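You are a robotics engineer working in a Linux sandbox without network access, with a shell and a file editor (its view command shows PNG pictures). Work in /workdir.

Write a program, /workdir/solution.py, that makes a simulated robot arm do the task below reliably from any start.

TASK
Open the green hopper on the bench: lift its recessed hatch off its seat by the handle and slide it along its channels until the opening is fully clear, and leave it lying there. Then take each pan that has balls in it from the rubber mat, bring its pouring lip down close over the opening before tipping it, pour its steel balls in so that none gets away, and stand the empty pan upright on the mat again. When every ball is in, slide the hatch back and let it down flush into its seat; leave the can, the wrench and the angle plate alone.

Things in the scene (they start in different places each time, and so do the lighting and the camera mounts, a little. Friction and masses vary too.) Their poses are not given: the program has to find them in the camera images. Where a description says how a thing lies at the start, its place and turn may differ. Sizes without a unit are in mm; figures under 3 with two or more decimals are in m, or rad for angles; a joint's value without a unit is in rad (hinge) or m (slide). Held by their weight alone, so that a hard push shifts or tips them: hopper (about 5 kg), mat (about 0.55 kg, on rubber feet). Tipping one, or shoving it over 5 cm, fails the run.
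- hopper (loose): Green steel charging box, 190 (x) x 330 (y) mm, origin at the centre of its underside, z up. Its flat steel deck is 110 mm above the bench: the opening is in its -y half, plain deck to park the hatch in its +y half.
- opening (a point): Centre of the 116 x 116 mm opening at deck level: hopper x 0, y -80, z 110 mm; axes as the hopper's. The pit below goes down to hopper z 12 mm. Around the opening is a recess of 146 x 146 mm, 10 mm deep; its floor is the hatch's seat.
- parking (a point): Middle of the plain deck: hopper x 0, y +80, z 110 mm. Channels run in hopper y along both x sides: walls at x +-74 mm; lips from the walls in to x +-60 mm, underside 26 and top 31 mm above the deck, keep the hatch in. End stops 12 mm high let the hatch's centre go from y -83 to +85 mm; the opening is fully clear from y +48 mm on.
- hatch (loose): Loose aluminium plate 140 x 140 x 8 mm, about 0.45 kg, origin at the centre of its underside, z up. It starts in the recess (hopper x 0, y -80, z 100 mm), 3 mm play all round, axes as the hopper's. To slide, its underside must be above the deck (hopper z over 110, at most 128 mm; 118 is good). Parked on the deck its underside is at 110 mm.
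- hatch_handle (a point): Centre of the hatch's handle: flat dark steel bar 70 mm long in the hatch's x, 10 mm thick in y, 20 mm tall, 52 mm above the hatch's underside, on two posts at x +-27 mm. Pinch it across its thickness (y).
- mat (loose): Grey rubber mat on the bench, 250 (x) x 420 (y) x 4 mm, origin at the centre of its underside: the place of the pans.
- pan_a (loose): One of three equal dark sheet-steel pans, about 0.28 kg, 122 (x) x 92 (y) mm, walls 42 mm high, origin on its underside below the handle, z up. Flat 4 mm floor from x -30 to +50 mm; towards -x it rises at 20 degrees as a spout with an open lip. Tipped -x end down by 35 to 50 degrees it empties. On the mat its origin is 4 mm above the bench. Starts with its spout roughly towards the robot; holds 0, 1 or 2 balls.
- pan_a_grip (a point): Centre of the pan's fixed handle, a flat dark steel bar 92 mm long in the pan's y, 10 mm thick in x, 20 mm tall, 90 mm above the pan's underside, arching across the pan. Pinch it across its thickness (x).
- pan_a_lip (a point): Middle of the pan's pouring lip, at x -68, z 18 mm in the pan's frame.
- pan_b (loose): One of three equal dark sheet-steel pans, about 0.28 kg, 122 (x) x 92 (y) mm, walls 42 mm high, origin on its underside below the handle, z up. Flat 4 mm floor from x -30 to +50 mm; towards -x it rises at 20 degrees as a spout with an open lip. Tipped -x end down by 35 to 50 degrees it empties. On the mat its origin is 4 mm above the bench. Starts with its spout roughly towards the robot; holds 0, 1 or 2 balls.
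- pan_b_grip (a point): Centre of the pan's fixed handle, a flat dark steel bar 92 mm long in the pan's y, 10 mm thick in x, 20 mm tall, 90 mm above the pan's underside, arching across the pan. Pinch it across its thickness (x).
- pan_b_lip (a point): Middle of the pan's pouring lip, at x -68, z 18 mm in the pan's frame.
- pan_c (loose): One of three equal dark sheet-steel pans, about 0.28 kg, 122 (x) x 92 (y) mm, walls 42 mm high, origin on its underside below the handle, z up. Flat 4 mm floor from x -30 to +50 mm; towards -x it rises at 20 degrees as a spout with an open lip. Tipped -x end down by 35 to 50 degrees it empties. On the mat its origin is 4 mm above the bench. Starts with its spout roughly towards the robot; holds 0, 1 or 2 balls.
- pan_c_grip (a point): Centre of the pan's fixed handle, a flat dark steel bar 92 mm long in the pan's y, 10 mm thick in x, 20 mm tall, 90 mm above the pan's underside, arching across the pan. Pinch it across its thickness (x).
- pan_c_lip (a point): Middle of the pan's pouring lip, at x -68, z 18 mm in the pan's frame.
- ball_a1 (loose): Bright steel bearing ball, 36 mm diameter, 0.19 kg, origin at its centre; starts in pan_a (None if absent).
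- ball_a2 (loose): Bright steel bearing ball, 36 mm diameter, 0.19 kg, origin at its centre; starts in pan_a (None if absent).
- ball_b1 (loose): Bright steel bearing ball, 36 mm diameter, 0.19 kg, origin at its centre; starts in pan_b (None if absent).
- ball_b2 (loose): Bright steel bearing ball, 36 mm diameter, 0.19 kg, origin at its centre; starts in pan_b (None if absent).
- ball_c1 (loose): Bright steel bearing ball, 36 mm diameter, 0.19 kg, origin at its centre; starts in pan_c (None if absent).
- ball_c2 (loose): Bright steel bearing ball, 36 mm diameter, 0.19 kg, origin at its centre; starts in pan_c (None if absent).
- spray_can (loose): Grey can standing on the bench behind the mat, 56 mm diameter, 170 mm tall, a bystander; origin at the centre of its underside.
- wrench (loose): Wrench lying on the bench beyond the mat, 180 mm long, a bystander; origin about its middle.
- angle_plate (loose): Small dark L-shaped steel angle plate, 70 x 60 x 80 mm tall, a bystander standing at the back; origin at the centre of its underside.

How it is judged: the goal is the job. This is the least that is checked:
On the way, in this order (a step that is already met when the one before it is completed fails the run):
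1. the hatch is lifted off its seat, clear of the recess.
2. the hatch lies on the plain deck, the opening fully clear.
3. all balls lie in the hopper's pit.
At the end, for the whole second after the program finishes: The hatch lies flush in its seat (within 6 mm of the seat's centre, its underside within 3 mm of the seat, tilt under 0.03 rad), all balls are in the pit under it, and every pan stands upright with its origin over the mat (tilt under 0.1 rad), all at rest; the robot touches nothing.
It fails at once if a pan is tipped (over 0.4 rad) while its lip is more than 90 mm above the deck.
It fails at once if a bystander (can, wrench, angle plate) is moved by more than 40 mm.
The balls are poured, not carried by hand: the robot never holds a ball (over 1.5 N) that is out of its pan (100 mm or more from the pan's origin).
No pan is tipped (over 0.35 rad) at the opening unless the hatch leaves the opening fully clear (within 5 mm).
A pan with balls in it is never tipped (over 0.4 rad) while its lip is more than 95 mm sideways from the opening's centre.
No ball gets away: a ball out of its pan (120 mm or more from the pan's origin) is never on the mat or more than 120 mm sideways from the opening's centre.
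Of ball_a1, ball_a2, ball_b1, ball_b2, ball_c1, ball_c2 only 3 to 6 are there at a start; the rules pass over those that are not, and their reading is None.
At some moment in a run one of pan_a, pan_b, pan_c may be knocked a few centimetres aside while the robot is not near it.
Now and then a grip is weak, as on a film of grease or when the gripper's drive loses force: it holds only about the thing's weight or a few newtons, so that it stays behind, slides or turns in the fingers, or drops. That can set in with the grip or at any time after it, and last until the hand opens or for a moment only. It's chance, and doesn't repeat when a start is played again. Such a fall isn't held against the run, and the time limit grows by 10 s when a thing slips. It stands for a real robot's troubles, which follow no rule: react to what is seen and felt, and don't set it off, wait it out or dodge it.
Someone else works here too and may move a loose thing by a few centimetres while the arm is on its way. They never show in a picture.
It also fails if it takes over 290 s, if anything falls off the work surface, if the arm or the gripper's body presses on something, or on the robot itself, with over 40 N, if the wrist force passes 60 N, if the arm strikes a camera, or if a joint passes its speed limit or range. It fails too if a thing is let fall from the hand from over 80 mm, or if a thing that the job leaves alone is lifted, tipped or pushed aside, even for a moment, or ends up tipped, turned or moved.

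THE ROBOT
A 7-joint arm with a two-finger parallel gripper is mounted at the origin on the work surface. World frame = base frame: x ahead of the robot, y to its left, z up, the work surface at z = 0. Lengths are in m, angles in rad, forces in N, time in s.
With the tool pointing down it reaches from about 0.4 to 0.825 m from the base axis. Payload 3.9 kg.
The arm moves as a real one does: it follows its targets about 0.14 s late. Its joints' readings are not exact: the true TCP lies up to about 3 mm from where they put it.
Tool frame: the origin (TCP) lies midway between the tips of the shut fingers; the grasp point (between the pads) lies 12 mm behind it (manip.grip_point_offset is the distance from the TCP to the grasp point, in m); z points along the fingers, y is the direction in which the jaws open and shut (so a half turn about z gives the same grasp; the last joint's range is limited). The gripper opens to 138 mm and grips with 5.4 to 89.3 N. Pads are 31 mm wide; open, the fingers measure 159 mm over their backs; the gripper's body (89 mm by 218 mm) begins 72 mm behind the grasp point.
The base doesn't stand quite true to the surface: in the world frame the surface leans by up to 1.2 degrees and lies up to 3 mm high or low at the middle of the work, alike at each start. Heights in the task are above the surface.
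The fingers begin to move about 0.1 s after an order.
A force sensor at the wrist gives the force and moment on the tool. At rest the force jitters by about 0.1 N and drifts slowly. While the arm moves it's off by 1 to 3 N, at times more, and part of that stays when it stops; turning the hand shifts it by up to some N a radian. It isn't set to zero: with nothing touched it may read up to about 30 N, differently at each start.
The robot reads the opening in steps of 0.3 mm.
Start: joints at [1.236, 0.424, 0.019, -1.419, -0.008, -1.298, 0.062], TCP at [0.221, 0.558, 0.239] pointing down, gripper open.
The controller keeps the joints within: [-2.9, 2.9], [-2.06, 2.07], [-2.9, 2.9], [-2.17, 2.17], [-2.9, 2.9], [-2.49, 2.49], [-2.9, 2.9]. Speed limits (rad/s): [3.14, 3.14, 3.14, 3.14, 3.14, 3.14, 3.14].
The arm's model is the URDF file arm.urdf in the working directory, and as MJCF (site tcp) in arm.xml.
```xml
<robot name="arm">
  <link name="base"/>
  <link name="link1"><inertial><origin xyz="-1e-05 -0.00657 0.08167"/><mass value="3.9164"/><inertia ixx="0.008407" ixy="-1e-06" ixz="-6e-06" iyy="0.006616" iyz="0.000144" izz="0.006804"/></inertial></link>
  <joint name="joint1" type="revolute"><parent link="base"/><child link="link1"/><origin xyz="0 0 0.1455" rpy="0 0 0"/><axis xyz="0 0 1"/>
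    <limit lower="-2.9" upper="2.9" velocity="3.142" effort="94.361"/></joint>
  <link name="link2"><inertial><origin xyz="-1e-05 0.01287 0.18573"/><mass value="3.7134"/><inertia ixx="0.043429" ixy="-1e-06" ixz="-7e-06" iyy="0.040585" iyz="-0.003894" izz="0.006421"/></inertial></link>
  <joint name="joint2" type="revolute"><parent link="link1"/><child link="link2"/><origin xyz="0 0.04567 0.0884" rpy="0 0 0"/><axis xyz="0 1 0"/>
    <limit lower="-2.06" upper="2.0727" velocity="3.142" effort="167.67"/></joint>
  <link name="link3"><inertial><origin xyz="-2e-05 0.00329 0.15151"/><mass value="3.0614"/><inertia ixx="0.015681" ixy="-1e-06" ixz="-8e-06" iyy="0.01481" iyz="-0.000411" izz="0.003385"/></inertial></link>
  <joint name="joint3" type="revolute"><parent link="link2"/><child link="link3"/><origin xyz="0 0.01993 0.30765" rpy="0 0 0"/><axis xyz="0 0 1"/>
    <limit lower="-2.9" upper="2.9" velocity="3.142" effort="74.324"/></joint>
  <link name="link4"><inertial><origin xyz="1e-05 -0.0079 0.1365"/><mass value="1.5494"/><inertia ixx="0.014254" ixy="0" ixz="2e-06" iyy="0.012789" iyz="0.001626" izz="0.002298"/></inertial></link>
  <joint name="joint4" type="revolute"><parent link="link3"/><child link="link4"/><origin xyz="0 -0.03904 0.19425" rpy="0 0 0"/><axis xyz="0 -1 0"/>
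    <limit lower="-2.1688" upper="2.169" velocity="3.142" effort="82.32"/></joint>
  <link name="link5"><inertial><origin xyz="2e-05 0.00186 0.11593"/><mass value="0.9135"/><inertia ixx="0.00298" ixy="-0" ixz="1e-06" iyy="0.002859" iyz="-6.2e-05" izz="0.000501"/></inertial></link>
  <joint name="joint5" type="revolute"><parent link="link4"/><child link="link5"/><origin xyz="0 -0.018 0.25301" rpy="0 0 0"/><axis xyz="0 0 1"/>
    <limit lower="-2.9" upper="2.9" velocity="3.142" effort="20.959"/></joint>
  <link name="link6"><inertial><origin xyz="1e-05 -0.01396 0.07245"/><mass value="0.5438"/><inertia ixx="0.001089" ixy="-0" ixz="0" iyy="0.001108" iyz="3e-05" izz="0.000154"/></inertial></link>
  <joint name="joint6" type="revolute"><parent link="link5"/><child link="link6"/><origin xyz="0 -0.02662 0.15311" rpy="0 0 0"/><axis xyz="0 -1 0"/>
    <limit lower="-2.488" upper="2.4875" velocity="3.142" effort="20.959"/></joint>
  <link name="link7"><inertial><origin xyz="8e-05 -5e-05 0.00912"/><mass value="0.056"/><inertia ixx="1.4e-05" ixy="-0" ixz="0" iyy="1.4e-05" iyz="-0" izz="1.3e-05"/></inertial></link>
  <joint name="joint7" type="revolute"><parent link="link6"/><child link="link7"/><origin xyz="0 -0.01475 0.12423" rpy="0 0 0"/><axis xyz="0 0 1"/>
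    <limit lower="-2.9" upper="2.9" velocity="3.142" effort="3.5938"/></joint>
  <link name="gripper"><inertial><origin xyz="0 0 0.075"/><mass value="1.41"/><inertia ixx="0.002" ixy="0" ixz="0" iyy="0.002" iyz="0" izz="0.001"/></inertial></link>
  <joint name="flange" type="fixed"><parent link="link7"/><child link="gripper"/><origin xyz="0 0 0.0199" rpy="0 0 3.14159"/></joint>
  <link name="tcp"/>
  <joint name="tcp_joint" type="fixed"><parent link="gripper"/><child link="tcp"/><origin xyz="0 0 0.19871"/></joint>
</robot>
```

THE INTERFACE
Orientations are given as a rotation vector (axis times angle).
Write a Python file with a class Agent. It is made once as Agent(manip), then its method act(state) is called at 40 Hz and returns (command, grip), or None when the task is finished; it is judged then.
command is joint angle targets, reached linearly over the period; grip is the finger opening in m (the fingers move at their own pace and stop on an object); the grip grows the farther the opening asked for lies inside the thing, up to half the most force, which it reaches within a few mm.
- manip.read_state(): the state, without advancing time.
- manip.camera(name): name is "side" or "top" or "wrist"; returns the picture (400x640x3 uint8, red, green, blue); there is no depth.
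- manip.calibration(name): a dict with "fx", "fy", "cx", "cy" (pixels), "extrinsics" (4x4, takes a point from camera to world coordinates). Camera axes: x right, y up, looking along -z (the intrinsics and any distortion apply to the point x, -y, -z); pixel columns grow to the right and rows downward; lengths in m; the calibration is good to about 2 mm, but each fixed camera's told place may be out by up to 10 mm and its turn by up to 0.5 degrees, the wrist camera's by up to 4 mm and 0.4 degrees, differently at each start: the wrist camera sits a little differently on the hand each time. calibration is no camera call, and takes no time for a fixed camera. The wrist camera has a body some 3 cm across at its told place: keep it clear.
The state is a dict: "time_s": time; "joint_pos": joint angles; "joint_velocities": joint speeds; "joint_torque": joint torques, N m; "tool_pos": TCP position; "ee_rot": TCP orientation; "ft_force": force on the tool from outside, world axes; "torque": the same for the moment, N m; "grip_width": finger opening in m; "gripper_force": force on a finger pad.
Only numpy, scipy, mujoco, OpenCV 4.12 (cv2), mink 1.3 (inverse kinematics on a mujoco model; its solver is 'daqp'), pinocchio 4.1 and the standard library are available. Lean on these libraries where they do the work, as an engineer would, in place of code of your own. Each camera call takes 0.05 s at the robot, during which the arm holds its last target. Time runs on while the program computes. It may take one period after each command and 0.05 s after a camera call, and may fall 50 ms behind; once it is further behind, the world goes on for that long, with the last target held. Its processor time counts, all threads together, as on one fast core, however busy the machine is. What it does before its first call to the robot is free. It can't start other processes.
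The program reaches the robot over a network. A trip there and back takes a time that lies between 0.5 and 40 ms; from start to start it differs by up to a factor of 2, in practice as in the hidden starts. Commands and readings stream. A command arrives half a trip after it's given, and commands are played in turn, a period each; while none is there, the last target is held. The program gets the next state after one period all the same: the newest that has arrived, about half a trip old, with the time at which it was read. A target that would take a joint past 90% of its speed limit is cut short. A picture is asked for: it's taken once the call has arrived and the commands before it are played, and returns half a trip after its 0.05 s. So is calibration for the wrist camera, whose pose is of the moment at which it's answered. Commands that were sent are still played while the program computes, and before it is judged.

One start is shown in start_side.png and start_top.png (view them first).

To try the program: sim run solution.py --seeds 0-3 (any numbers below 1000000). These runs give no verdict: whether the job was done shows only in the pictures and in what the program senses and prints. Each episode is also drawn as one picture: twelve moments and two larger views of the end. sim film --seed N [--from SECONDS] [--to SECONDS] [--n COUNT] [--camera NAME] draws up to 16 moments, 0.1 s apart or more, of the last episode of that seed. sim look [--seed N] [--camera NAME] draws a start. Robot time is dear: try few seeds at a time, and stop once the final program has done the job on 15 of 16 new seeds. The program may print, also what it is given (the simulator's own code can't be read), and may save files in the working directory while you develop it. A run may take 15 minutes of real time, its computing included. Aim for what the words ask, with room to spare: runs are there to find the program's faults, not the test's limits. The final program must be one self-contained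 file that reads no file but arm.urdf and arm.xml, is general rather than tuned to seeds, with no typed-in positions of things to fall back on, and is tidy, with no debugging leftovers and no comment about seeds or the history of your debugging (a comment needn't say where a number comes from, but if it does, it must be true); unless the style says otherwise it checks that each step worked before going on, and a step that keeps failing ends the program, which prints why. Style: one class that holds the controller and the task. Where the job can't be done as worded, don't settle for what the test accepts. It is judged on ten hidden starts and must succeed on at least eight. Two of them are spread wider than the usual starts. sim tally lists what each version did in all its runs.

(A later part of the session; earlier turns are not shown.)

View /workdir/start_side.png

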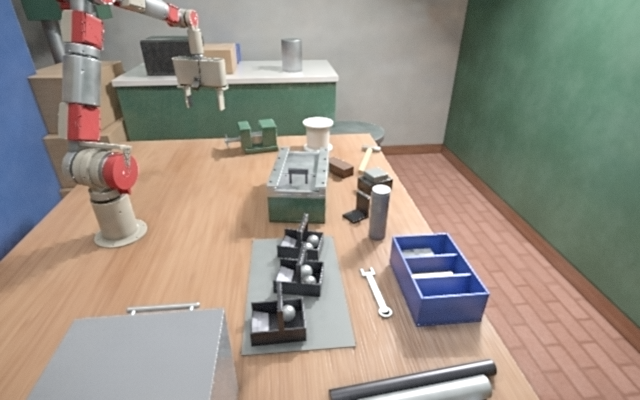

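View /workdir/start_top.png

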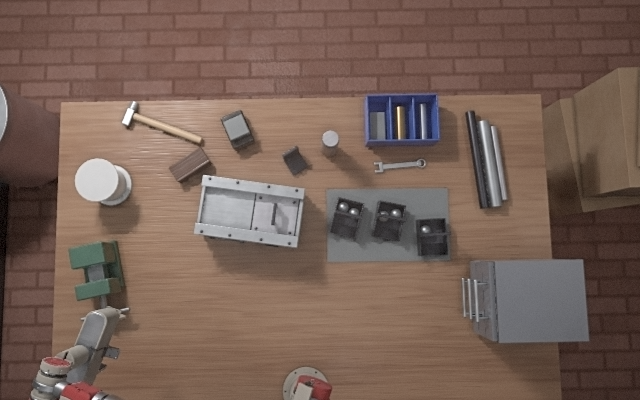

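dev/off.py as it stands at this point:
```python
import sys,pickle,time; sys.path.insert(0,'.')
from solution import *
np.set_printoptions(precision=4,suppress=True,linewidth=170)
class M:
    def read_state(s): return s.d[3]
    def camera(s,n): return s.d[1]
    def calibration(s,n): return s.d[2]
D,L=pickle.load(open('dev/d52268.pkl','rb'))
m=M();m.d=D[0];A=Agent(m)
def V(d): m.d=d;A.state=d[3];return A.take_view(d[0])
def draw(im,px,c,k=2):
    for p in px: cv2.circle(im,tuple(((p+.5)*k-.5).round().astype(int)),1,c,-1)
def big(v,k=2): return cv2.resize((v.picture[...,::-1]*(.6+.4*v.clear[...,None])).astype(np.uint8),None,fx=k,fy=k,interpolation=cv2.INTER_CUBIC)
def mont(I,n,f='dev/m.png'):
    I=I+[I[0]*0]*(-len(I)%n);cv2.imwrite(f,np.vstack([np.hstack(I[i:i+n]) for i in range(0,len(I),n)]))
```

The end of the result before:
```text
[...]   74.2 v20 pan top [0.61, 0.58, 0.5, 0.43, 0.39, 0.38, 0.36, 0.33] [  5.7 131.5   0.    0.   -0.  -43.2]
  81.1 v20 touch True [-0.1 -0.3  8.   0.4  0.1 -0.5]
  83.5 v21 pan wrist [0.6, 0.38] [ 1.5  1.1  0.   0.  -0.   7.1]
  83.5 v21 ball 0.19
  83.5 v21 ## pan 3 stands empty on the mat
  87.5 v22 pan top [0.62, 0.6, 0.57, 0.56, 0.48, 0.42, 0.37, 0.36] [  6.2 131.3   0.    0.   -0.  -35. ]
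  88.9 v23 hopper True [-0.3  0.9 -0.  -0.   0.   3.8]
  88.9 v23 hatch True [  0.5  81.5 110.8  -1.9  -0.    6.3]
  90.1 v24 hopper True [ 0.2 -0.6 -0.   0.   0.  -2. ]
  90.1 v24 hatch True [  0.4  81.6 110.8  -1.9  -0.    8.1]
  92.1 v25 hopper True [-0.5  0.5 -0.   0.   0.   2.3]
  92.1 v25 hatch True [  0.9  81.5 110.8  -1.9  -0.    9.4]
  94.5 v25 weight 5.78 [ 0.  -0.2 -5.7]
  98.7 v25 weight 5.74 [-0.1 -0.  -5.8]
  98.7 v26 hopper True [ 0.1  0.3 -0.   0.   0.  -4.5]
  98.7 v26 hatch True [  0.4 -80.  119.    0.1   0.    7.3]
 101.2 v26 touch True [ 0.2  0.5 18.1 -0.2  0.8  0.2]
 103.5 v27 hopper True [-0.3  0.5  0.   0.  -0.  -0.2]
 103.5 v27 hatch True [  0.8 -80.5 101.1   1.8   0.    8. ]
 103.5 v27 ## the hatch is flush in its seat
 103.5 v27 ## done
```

View /workdir/pics/film_4_6.png

```bash
cd /workdir; cat >> dev/off.py <<'E'
def load(t): return pickle.load(open(f'dev/log/{t}.pkl','rb'))
def W(d):
    v=SimpleNamespace(**d);v.shade=np.log(cv2.cvtColor(v.picture,cv2.COLOR_RGB2GRAY).astype(np.float32)+10)
    A.hopper,A.hatch,A.mat,A.bench,A.state=v.hopper,v.hatch,v.mat,v.bench,v.st;return v
E
cat > dev/sv.py <<'E'
from off import *
T,Vs=load(sys.argv[1]);I=[]
for i in sys.argv[2:]:
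    v=W(Vs[int(i)]);im=big(v,1)
    for p,s in v.fit[:4]: draw(im,A.project(v,p,A.pan_outline(v,p,.01)[0]),(0,255,0),1)
    cv2.putText(im,i,(5,390),0,1,(0,255,255),2);I.append(im)
mont(I,3)
E
cat > dev/tr.py <<'E'
from off import *
np.set_printoptions(precision=1)
T,Vs=load(sys.argv[1]);a,b,k=map(float,sys.argv[2:5])
for st,g,j,z,n in [t for t in T if a<=t[0]['time_s']<=b][::int(k)]:
    print('%.2f'%st['time_s'],st['tool_pos']*1000,'F',st['ft_force']-z,'M',(st['torque']*1000).round(),'w %.1f gf %.1f'%(st['grip_width']*1000,st['gripper_force']),n)
E
python3 dev/sv.py 7355 9 10 11 12 13 14 16 18 26; python3 dev/tr.py 7355 33 46 6; python3 dev/tr.py 7355 100.8 101.7 1; sim film --seed 6 --from 38 --to 45 --n 12 --camera side
```

View /workdir/dev/m.png

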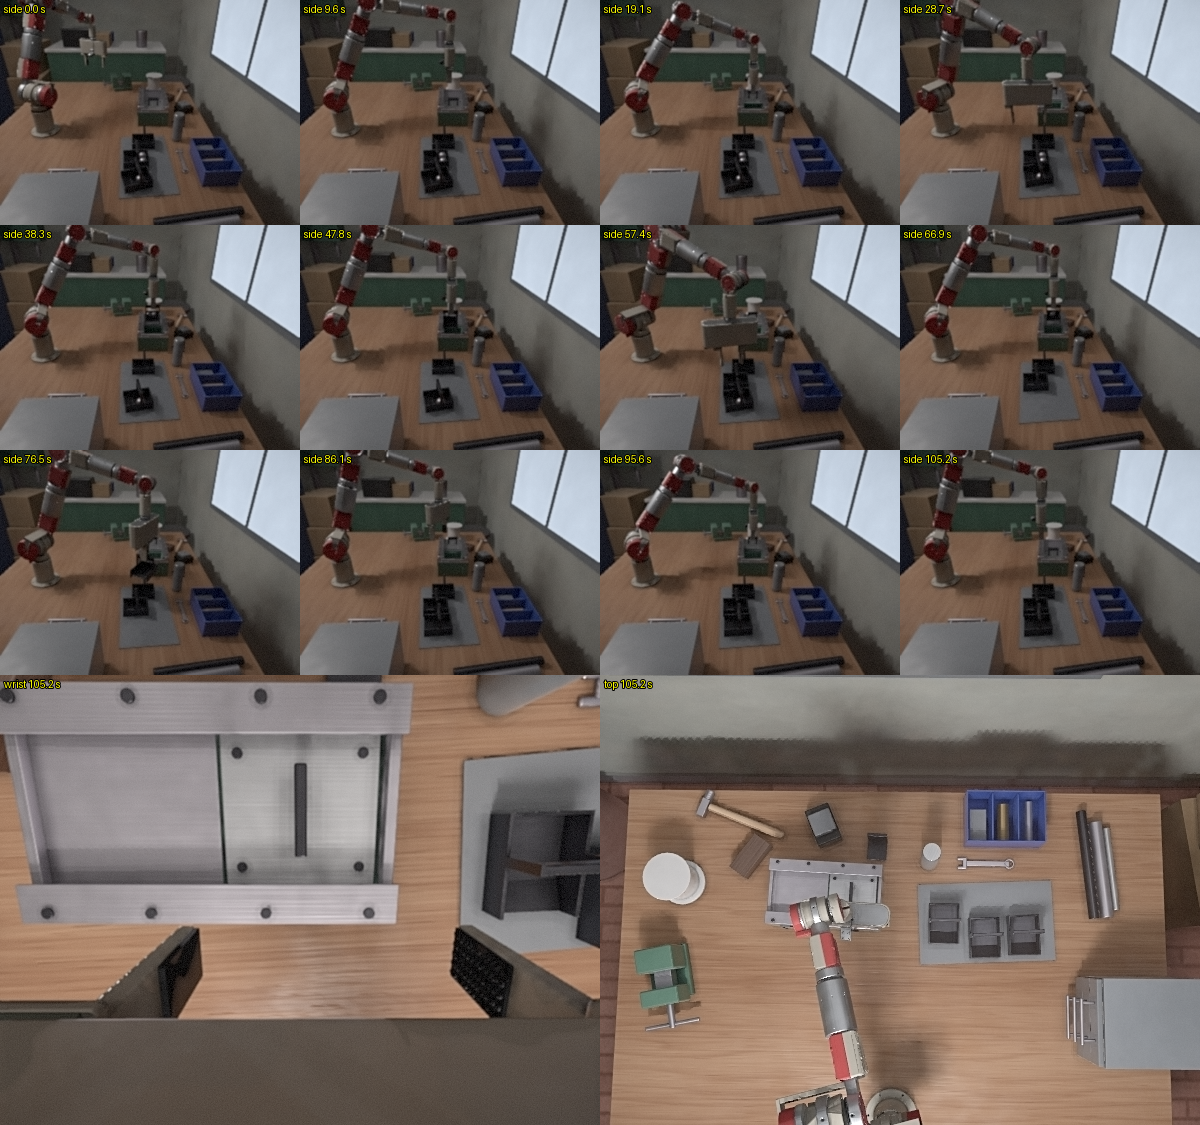

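```text
33.01 [ 541.8 -297.6   81.6] F [-0.   0.   0.1] M [ 409.  273. -244.] w 55.1 gf 0.0 empty_pan/grasp/hold
33.16 [ 541.8 -297.5   81.6] F [-0. -0. -0.] M [ 406.  270. -242.] w 30.5 gf 0.0 empty_pan/grasp/hold
33.31 [ 541.8 -297.5   81.6] F [ 0.1  0.  -0. ] M [ 400.  272. -238.] w 20.4 gf 0.0 empty_pan/grasp/hold
33.46 [ 541.8 -297.6   81.6] F [-0.1 -0.   0.1] M [ 405.  272. -250.] w 14.0 gf 0.0 empty_pan/grasp/hold
33.61 [ 542.1 -297.5   81.6] F [ 0.4 -0.5 -0.6] M [ 315.  366. -233.] w 9.8 gf 44.6 empty_pan/grasp/hold
33.76 [ 542.1 -297.5   81.6] F [ 0.5 -0.4 -0. ] M [ 347.  388. -241.] w 9.8 gf 44.6 empty_pan/grasp/hold
33.91 [ 542.1 -297.5   81.6] F [ 0.5 -0.2 -0.1] M [ 353.  359. -244.] w 9.8 gf 44.6 empty_pan/grasp/hold
34.06 [ 542.1 -297.5   81.6] F [ 0.5 -0.2 -0.1] M [ 357.  362. -240.] w 9.8 gf 44.6 empty_pan/carry_pan/move
34.21 [ 542.1 -297.5   81.6] F [ 0.6 -0.2 -0.2] M [ 362.  358. -241.] w 9.8 gf 44.6 empty_pan/carry_pan/move
34.36 [ 542.1 -297.5   81.6] F [ 0.7 -0.3  0. ] M [ 346.  335. -244.] w 9.8 gf 44.6 empty_pan/carry_pan/move
34.51 [ 539.9 -296.5   81.6] F [ 0.9 -0.7 -4.1] M [  29. -119. -241.] w 9.8 gf 44.6 empty_pan/carry_pan/move
34.66 [ 533.8 -293.4   85.6] F [-2.3  1.6 -7.7] M [ 497.  665. -239.] w 9.8 gf 44.6 empty_pan/carry_pan/move
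34.81 [ 540.9 -297.    93. ] F [ 0.6 -0.6 -5.9] M [ 355.  307. -247.] w 9.8 gf 44.6 empty_pan/carry_pan/weigh/weigh/hold
34.96 [ 540.8 -297.    95.2] F [ 0.3  0.3 -7. ] M [ 359.  344. -246.] w 9.8 gf 44.6 empty_pan/carry_pan/weigh/weigh/hold
35.11 [ 539.7 -296.5   95.8] F [ 0.7 -0.1 -6.6] M [ 351.  297. -244.] w 9.8 gf 44.6 empty_pan/carry_pan/weigh/weigh/hold
35.26 [ 539.9 -296.6   96.4] F [-0.4  0.1 -7. ] M [ 396.  403. -244.] w 9.8 gf 44.6 empty_pan/carry_pan/move
35.41 [ 541.2 -297.2  101.3] F [ 1.3 -0.2 -9.4] M [ 361.  288. -249.] w 9.8 gf 44.6 empty_pan/carry_pan/move
35.56 [ 540.3 -297.3  126.6] F [ 1.  -0.5 -9.3] M [ 394.  369. -246.] w 9.8 gf 44.6 empty_pan/carry_pan/move
35.71 [ 540.5 -297.8  169.7] F [ 0.9  0.5 -8. ] M [ 385.  369. -246.] w 9.8 gf 44.6 empty_pan/carry_pan/move
35.86 [ 540.6 -297.9  211.3] F [ 0.1 -0.  -5.2] M [ 402.  354. -237.] w 9.8 gf 44.6 empty_pan/carry_pan/move
36.01 [ 540.2 -297.6  232.8] F [ 0.3  0.  -5. ] M [ 406.  342. -246.] w 9.8 gf 44.6 empty_pan/carry_pan/swing
36.16 [ 538.9 -297.   235. ] F [-0.  -0.1 -7.1] M [ 416.  391. -238.] w 9.8 gf 44.6 empty_pan/carry_pan/swing
36.31 [ 538.9 -296.6  235.2] F [-1.  -1.2 -7.2] M [ 236.  492. -253.] w 9.8 gf 44.6 empty_pan/carry_pan/swing
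36.46 [ 542.7 -289.7  237.3] F [ 0.1 -0.2 -7.4] M [ 358.  373. -276.] w 9.8 gf 44.6 empty_pan/carry_pan/swing
36.61 [ 548.4 -276.5  239.5] F [-0.9 -1.3 -6.6] M [ 277.  321. -328.] w 9.8 gf 44.6 empty_pan/carry_pan/swing
36.76 [ 553.  -253.4  239.4] F [-1.7 -0.4 -6.8] M [ 307.  405. -383.] w 9.8 gf 44.6 empty_pan/carry_pan/swing
36.91 [ 560.6 -222.   239.5] F [-1.   0.3 -7.1] M [ 293.  353. -442.] w 9.8 gf 44.6 empty_pan/carry_pan/swing
37.06 [ 569.8 -182.8  239.6] F [-1.4 -1.4 -4.5] M [ 330.  317. -483.] w 9.8 gf 44.6 empty_pan/carry_pan/swing
37.21 [ 580.3 -137.6  239.6] F [ 0.6  0.2 -6.5] M [ 242.  361. -526.] w 9.8 gf 44.6 empty_pan/carry_pan/swing
37.36 [590.6 -87.7 239.6] F [ 1.8  0.2 -6.4] M [ 412.  212. -498.] w 9.8 gf 44.6 empty_pan/carry_pan/swing
37.51 [599.1 -36.4 240.5] F [-0.2 -0.2 -5.7] M [ 387.  348. -485.] w 9.8 gf 44.6 empty_pan/carry_pan/swing
37.66 [610.7  13.8 240.9] F [ 0.2  2.3 -5.7] M [ 390.  232. -465.] w 9.8 gf 44.6 empty_pan/carry_pan/swing
37.81 [621.3  61.5 240.8] F [ 1.7  0.2 -6.2] M [ 378.  198. -452.] w 9.8 gf 44.6 empty_pan/carry_pan/swing
37.96 [630.4 105.6 240.8] F [ 0.5  2.2 -5.4] M [ 366.  196. -451.] w 9.8 gf 44.6 empty_pan/carry_pan/swing
38.11 [637.4 144.5 240.6] F [ 0.2  3.6 -6.3] M [ 717.  295. -446.] w 9.8 gf 44.6 empty_pan/carry_pan/swing
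38.26 [644.2 167.6 238.5] F [ 2.1  1.4 -6.5] M [ 392.  221. -461.] w 9.8 gf 44.6 empty_pan/carry_pan/swing
38.41 [649.1 182.8 236.2] F [ 1.5  0.1 -6.5] M [ 271.  174. -466.] w 9.8 gf 44.6 empty_pan/carry_pan/swing
38.56 [651.  190.8 235. ] F [ 0.8  1.2 -7.4] M [ 313.  183. -471.] w 9.8 gf 44.6 empty_pan/carry_pan/swing
38.71 [651.6 193.5 234.7] F [ 1.1  0.8 -6.6] M [ 255.  198. -456.] w 9.8 gf 44.6 empty_pan/carry_pan/hold
38.86 [651.8 193.7 234.7] F [ 0.9  0.6 -6.5] M [ 249.  214. -465.] w 9.8 gf 44.6 empty_pan/carry_pan/hold
39.12 [652.7 190.4 234.7] F [ 0.1  0.9 -6.5] M [ 256.  207. -464.] w 9.8 gf 44.6 empty_pan/carry_pan/pour/move
39.27 [652.6 190.2 234.7] F [ 0.4  1.1 -6.8] M [ 264.  224. -465.] w 9.8 gf 44.6 empty_pan/carry_pan/pour/move
39.42 [651.7 193.8 233.5] F [ 0.4  0.4 -6.6] M [ 238.  208. -464.] w 9.8 gf 44.6 empty_pan/carry_pan/pour/move
39.58 [654.7 197.5 229.8] F [ 1.7  0.4 -5.9] M [ 241.  162. -460.] w 9.8 gf 44.6 empty_pan/carry_pan/pour/move
39.73 [654.9 201.  220.1] F [ 0.7  0.4 -8.3] M [ 253.  204. -469.] w 9.8 gf 44.6 empty_pan/carry_pan/pour/move
39.88 [652.  202.2 212.4] F [-0.7  0.6 -7.4] M [ 224.  311. -461.] w 9.8 gf 44.6 empty_pan/carry_pan/pour/move
40.02 [653.5 203.6 209.5] F [ 1.2  0.5 -6.9] M [ 234.  168. -461.] w 9.8 gf 44.6 empty_pan/carry_pan/pour
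40.17 [653.3 203.8 208.9] F [ 0.7  0.6 -6.3] M [ 270.  214. -476.] w 9.8 gf 44.6 empty_pan/carry_pan/pour
40.33 [652.9 204.8 208.3] F [ 0.3  0.6 -6.7] M [ 263.  217. -461.] w 9.8 gf 44.6 empty_pan/carry_pan/pour
40.48 [652.4 205.1 206.8] F [ 0.6  0.6 -6.8] M [ 225.  205. -467.] w 9.8 gf 44.6 empty_pan/carry_pan/pour
40.62 [652.  203.9 205.2] F [ 1.1  1.3 -7.7] M [ 181.  198. -466.] w 9.8 gf 44.6 empty_pan/carry_pan/pour
40.77 [651.9 201.3 209.7] F [ 0.7  0.2 -7.2] M [ 132.  212. -453.] w 9.8 gf 44.6 empty_pan/carry_pan/pour
40.92 [652.3 198.3 213.7] F [ 0.9  0.8 -6.8] M [  77.  224. -449.] w 9.8 gf 44.6 empty_pan/carry_pan/pour
41.08 [652.1 194.7 215.9] F [ 1.   1.3 -7.2] M [  53.  227. -448.] w 9.8 gf 44.6 empty_pan/carry_pan/pour
41.23 [651.6 190.1 216.5] F [ 0.7  0.6 -6.8] M [-110.  284. -422.] w 9.8 gf 44.6 empty_pan/carry_pan/pour
41.38 [652.2 181.6 216.2] F [ 1.5  0.7 -6.6] M [-179.  247. -415.] w 9.8 gf 44.6 empty_pan/carry_pan/pour
41.52 [652.7 172.5 214.9] F [ 0.9  0.7 -7.2] M [-343.  297. -414.] w 9.8 gf 44.6 empty_pan/carry_pan/pour
41.67 [652.4 165.8 214. ] F [ 1.1  1.5 -7. ] M [-484.  339. -365.] w 9.8 gf 44.6 empty_pan/carry_pan/pour
41.83 [654.1 159.5 216.3] F [ 1.3  0.7 -6.4] M [-551.  375. -345.] w 9.8 gf 44.6 empty_pan/carry_pan/pour
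41.98 [656.  153.4 222.1] F [ 0.5  0.3 -2.8] M [-531.  385. -345.] w 9.8 gf 44.6 empty_pan/carry_pan/pour
42.12 [655.5 147.9 223.8] F [ 0.1  0.2 -2.6] M [-634.  384. -331.] w 9.8 gf 44.7 empty_pan/carry_pan/pour
42.27 [655.2 143.1 224.4] F [ 0.5  0.9 -3.3] M [-712.  376. -314.] w 9.8 gf 44.7 empty_pan/carry_pan/pour
42.42 [653.7 140.4 223.5] F [ 0.8  0.9 -2.5] M [-774.  377. -311.] w 9.8 gf 44.7 empty_pan/carry_pan/pour
42.58 [652.2 139.1 220.8] F [ 1.   1.1 -3.6] M [-843.  355. -306.] w 9.8 gf 44.7 empty_pan/carry_pan/pour
42.73 [651.4 138.7 219.6] F [ 1.2  0.8 -3. ] M [-876.  349. -304.] w 9.8 gf 44.7 empty_pan/carry_pan/pour
42.88 [651.  139.  219.3] F [ 0.7  0.6 -3.2] M [-889.  349. -304.] w 9.8 gf 44.7 empty_pan/carry_pan/pour
43.02 [650.6 141.  219.6] F [ 1.   1.  -3.1] M [-877.  345. -299.] w 9.8 gf 44.7 empty_pan/carry_pan/pour/hold
43.17 [650.4 142.2 219.9] F [ 0.8  0.8 -3.1] M [-888.  335. -309.] w 9.8 gf 44.7 empty_pan/carry_pan/pour/hold
43.33 [650.3 142.6 220. ] F [ 0.8  0.8 -2.9] M [-897.  335. -304.] w 9.8 gf 44.7 empty_pan/carry_pan/pour/hold
43.48 [650.3 142.6 220. ] F [ 0.9  0.7 -2.9] M [-897.  337. -302.] w 9.8 gf 44.7 empty_pan/carry_pan/pour/hold
43.62 [650.2 142.7 220. ] F [ 0.9  0.8 -3. ] M [-895.  340. -307.] w 9.8 gf 44.7 empty_pan/carry_pan/pour
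43.77 [650.2 142.7 220. ] F [ 1.   0.9 -3.1] M [-903.  333. -305.] w 9.8 gf 44.7 empty_pan/carry_pan/pour
43.92 [649.3 144.2 216.6] F [ 0.9  0.9 -2.2] M [-831.  317. -320.] w 9.8 gf 44.7 empty_pan/carry_pan/pour
44.08 [647.4 148.7 212.1] F [ 1.9  0.1 -2.7] M [-785.  244. -383.] w 9.8 gf 44.7 empty_pan/carry_pan/pour
44.23 [645.4 157.  208.7] F [ 1.7  0.2 -2.9] M [-714.  287. -354.] w 9.8 gf 44.7 empty_pan/carry_pan/pour
44.38 [645.1 167.6 206.4] F [-0.1  0.7 -3.5] M [-517.  267. -379.] w 9.8 gf 44.7 empty_pan/carry_pan/pour
44.52 [645.  179.9 206.3] F [ 0.2 -0.4 -3.2] M [-360.  274. -399.] w 9.8 gf 44.7 empty_pan/carry_pan/pour
44.67 [644.2 198.4 212.4] F [ 2.1 -0.6 -3.1] M [-193.  168. -445.] w 9.8 gf 44.6 empty_pan/carry_pan/pour
44.83 [642.6 212.8 212.5] F [ 2.2  0.8 -3.6] M [ 181.  154. -455.] w 9.8 gf 44.6 empty_pan/carry_pan/pour
44.98 [642.4 217.5 208.6] F [ 0.2  1.4 -3.5] M [ 304.  231. -457.] w 9.8 gf 44.6 empty_pan/carry_pan/pour
45.12 [643.7 218.2 206.5] F [ 0.6  0.9 -3.2] M [ 375.  259. -461.] w 9.8 gf 44.6 empty_pan/carry_pan/pour
45.27 [649.2 213.  207.4] F [ 1.8  0.  -3.4] M [ 351.  114. -457.] w 9.8 gf 44.6 empty_pan/carry_pan/pour/move
45.42 [651.3 205.6 210.2] F [ 0.9  0.8 -3.6] M [ 350.  184. -464.] w 9.8 gf 44.6 empty_pan/carry_pan/pour/move
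45.58 [652.  197.6 216.5] F [ 0.2  1.2 -4.2] M [ 383.  214. -466.] w 9.8 gf 44.6 empty_pan/carry_pan/pour/move
45.73 [654.2 188.2 229.2] F [ 1.1  0.5 -1.4] M [ 364.  162. -471.] w 9.8 gf 44.6 empty_pan/carry_pan/weigh/weigh/hold
45.88 [653.2 188.3 233.1] F [ 0.9  0.3 -3. ] M [ 310.  202. -453.] w 9.8 gf 44.6 empty_pan/carry_pan/weigh/weigh/hold
100.82 [647.3 121.9 141.2] F [-0.  0. -6.] M [ 359.  235. -467.] w 9.8 gf 44.6 shift_hatch/carry_hatch/touch_down/touch_down
100.84 [647.4 121.9 141. ] F [-0.1 -0.  -5.8] M [ 368.  237. -467.] w 9.8 gf 44.6 shift_hatch/carry_hatch/touch_down/touch_down
100.87 [647.4 121.9 140.7] F [-0.2  0.2 -5.7] M [ 358.  232. -472.] w 9.8 gf 44.6 shift_hatch/carry_hatch/touch_down/touch_down
100.89 [647.4 121.9 140.5] F [ 0.1 -0.3 -5.7] M [ 349.  235. -464.] w 9.8 gf 44.6 shift_hatch/carry_hatch/touch_down/touch_down
100.92 [647.4 121.9 140.3] F [ 0.2 -0.1 -5.5] M [ 348.  235. -462.] w 9.8 gf 44.6 shift_hatch/carry_hatch/touch_down/touch_down
100.94 [647.4 121.9 140.1] F [-0.1 -0.1 -5.6] M [ 351.  236. -469.] w 9.8 gf 44.6 shift_hatch/carry_hatch/touch_down/touch_down
100.97 [647.4 121.8 139.9] F [-0.4 -0.3 -3.8] M [ 448.  231. -466.] w 9.8 gf 44.6 shift_hatch/carry_hatch/touch_down/touch_down
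100.99 [647.4 121.9 140. ] F [-0.1 -0.1 -4.4] M [ 429.  251. -454.] w 9.8 gf 44.6 shift_hatch/carry_hatch/touch_down/touch_down
101.02 [647.5 121.9 139.9] F [-0.3 -0.3 -3.8] M [ 394.  275. -457.] w 9.8 gf 44.6 shift_hatch/carry_hatch/touch_down/touch_down
101.04 [647.5 121.8 139.9] F [-0.5  0.  -1.4] M [ 474.  381. -456.] w 9.8 gf 44.6 shift_hatch/carry_hatch/touch_down/touch_down
101.07 [647.5 121.9 139.9] F [-0.8 -0.1 -1.3] M [ 435.  420. -457.] w 9.8 gf 44.6 shift_hatch/carry_hatch/touch_down/touch_down
101.09 [647.5 121.9 139.9] F [-1.3 -0.2 -0.1] M [ 404.  501. -465.] w 9.8 gf 44.6 shift_hatch/carry_hatch/touch_down/touch_down
101.12 [647.5 121.9 139.9] F [-1.5  0.1  1.2] M [ 445.  578. -469.] w 9.8 gf 44.6 shift_hatch/carry_hatch/touch_down/touch_down
101.14 [647.5 121.9 139.9] F [-1.9 -0.   2.2] M [ 450.  650. -461.] w 9.8 gf 44.6 shift_hatch/carry_hatch/touch_down/touch_down
101.17 [647.5 121.9 139.9] F [-2.4 -0.1  3.5] M [ 413.  732. -471.] w 9.8 gf 44.6 shift_hatch/let_go/hold
101.19 [647.5 121.9 139.9] F [-2.9 -0.1  4.6] M [ 446.  825. -468.] w 9.8 gf 44.7 shift_hatch/let_go/hold
101.22 [647.6 121.8 139.9] F [-3.  -0.3  5.7] M [ 445.  871. -466.] w 9.8 gf 44.7 shift_hatch/let_go/hold
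101.24 [647.7 121.9 139.9] F [-2.6 -0.2  6.3] M [ 422.  872. -467.] w 9.8 gf 44.7 shift_hatch/let_go/hold
101.27 [647.7 121.9 139.9] F [-2.4 -0.   6.3] M [ 461.  871. -464.] w 9.8 gf 44.7 shift_hatch/let_go/hold
101.29 [647.7 121.9 139.9] F [-2.4  0.   6.1] M [ 437.  838. -465.] w 9.8 gf 44.7 shift_hatch/let_go/hold
101.32 [647.7 121.9 139.9] F [-2.4 -0.2  6.2] M [ 411.  852. -467.] w 9.8 gf 44.7 shift_hatch/let_go/hold
101.34 [648.3 122.  139.6] F [-0.2  0.3  0.2] M [ 331.  189. -449.] w 10.9 gf 0.0 shift_hatch/let_go/hold
101.37 [648.7 122.1 139.1] F [-0.2  0.5 -0. ] M [ 370.  223. -457.] w 12.5 gf 0.0 shift_hatch/let_go/hold
101.39 [649.3 122.2 138.8] F [ 0.1 -0.2 -2.2] M [ 360.  203. -461.] w 14.6 gf 0.0 shift_hatch/let_go/hold
101.42 [649.6 122.2 139.1] F [-0.5  0.4 -0.6] M [ 359.  247. -458.] w 17.0 gf 0.0 shift_hatch/let_go/hold
101.44 [649.9 122.1 139.6] F [0.1 0.2 0.7] M [ 352.  204. -460.] w 19.6 gf 0.0 shift_hatch/let_go/hold
101.47 [650.1 122.1 139.8] F [-0.2 -0.2  1.2] M [ 348.  220. -458.] w 22.0 gf 0.0 shift_hatch/let_go/hold
101.49 [650.1 122.1 139.6] F [0.1 0.  0.9] M [ 343.  205. -462.] w 24.6 gf 0.0 shift_hatch/let_go/hold
101.52 [649.9 122.1 139.1] F [-0.3  0.1 -0.9] M [ 364.  201. -463.] w 27.3 gf 0.0 shift_hatch/let_go/hold
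101.54 [649.6 122.1 138.9] F [ 0.   0.1 -1.3] M [ 367.  243. -458.] w 29.9 gf 0.0 shift_hatch/let_go/hold
101.57 [649.3 122.  139.2] F [ 0.2  0.  -0.8] M [ 362.  238. -467.] w 32.6 gf 0.0 shift_hatch/let_go/hold
101.59 [649.  121.8 139.6] F [0.1 0.1 0.3] M [ 359.  242. -456.] w 35.2 gf 0.0 shift_hatch/let_go/hold
101.62 [648.8 121.7 139.7] F [0.1 0.  1. ] M [ 348.  220. -463.] w 37.9 gf 0.0 shift_hatch/let_go/hold
101.64 [648.6 121.7 139.4] F [ 0.3 -0.1 -0.1] M [ 348.  220. -464.] w 40.5 gf 0.0 shift_hatch/let_go/hold
101.67 [648.2 121.6 139.1] F [ 0.4  0.2 -1.1] M [ 354.  220. -474.] w 43.5 gf 0.0 shift_hatch/let_go/hold
101.69 [647.9 121.6 139. ] F [-0.2  0.4 -1. ] M [ 365.  242. -465.] w 46.1 gf 0.0 shift_hatch/let_go/hold
picture: /workdir/pics/part_0_6.png
```

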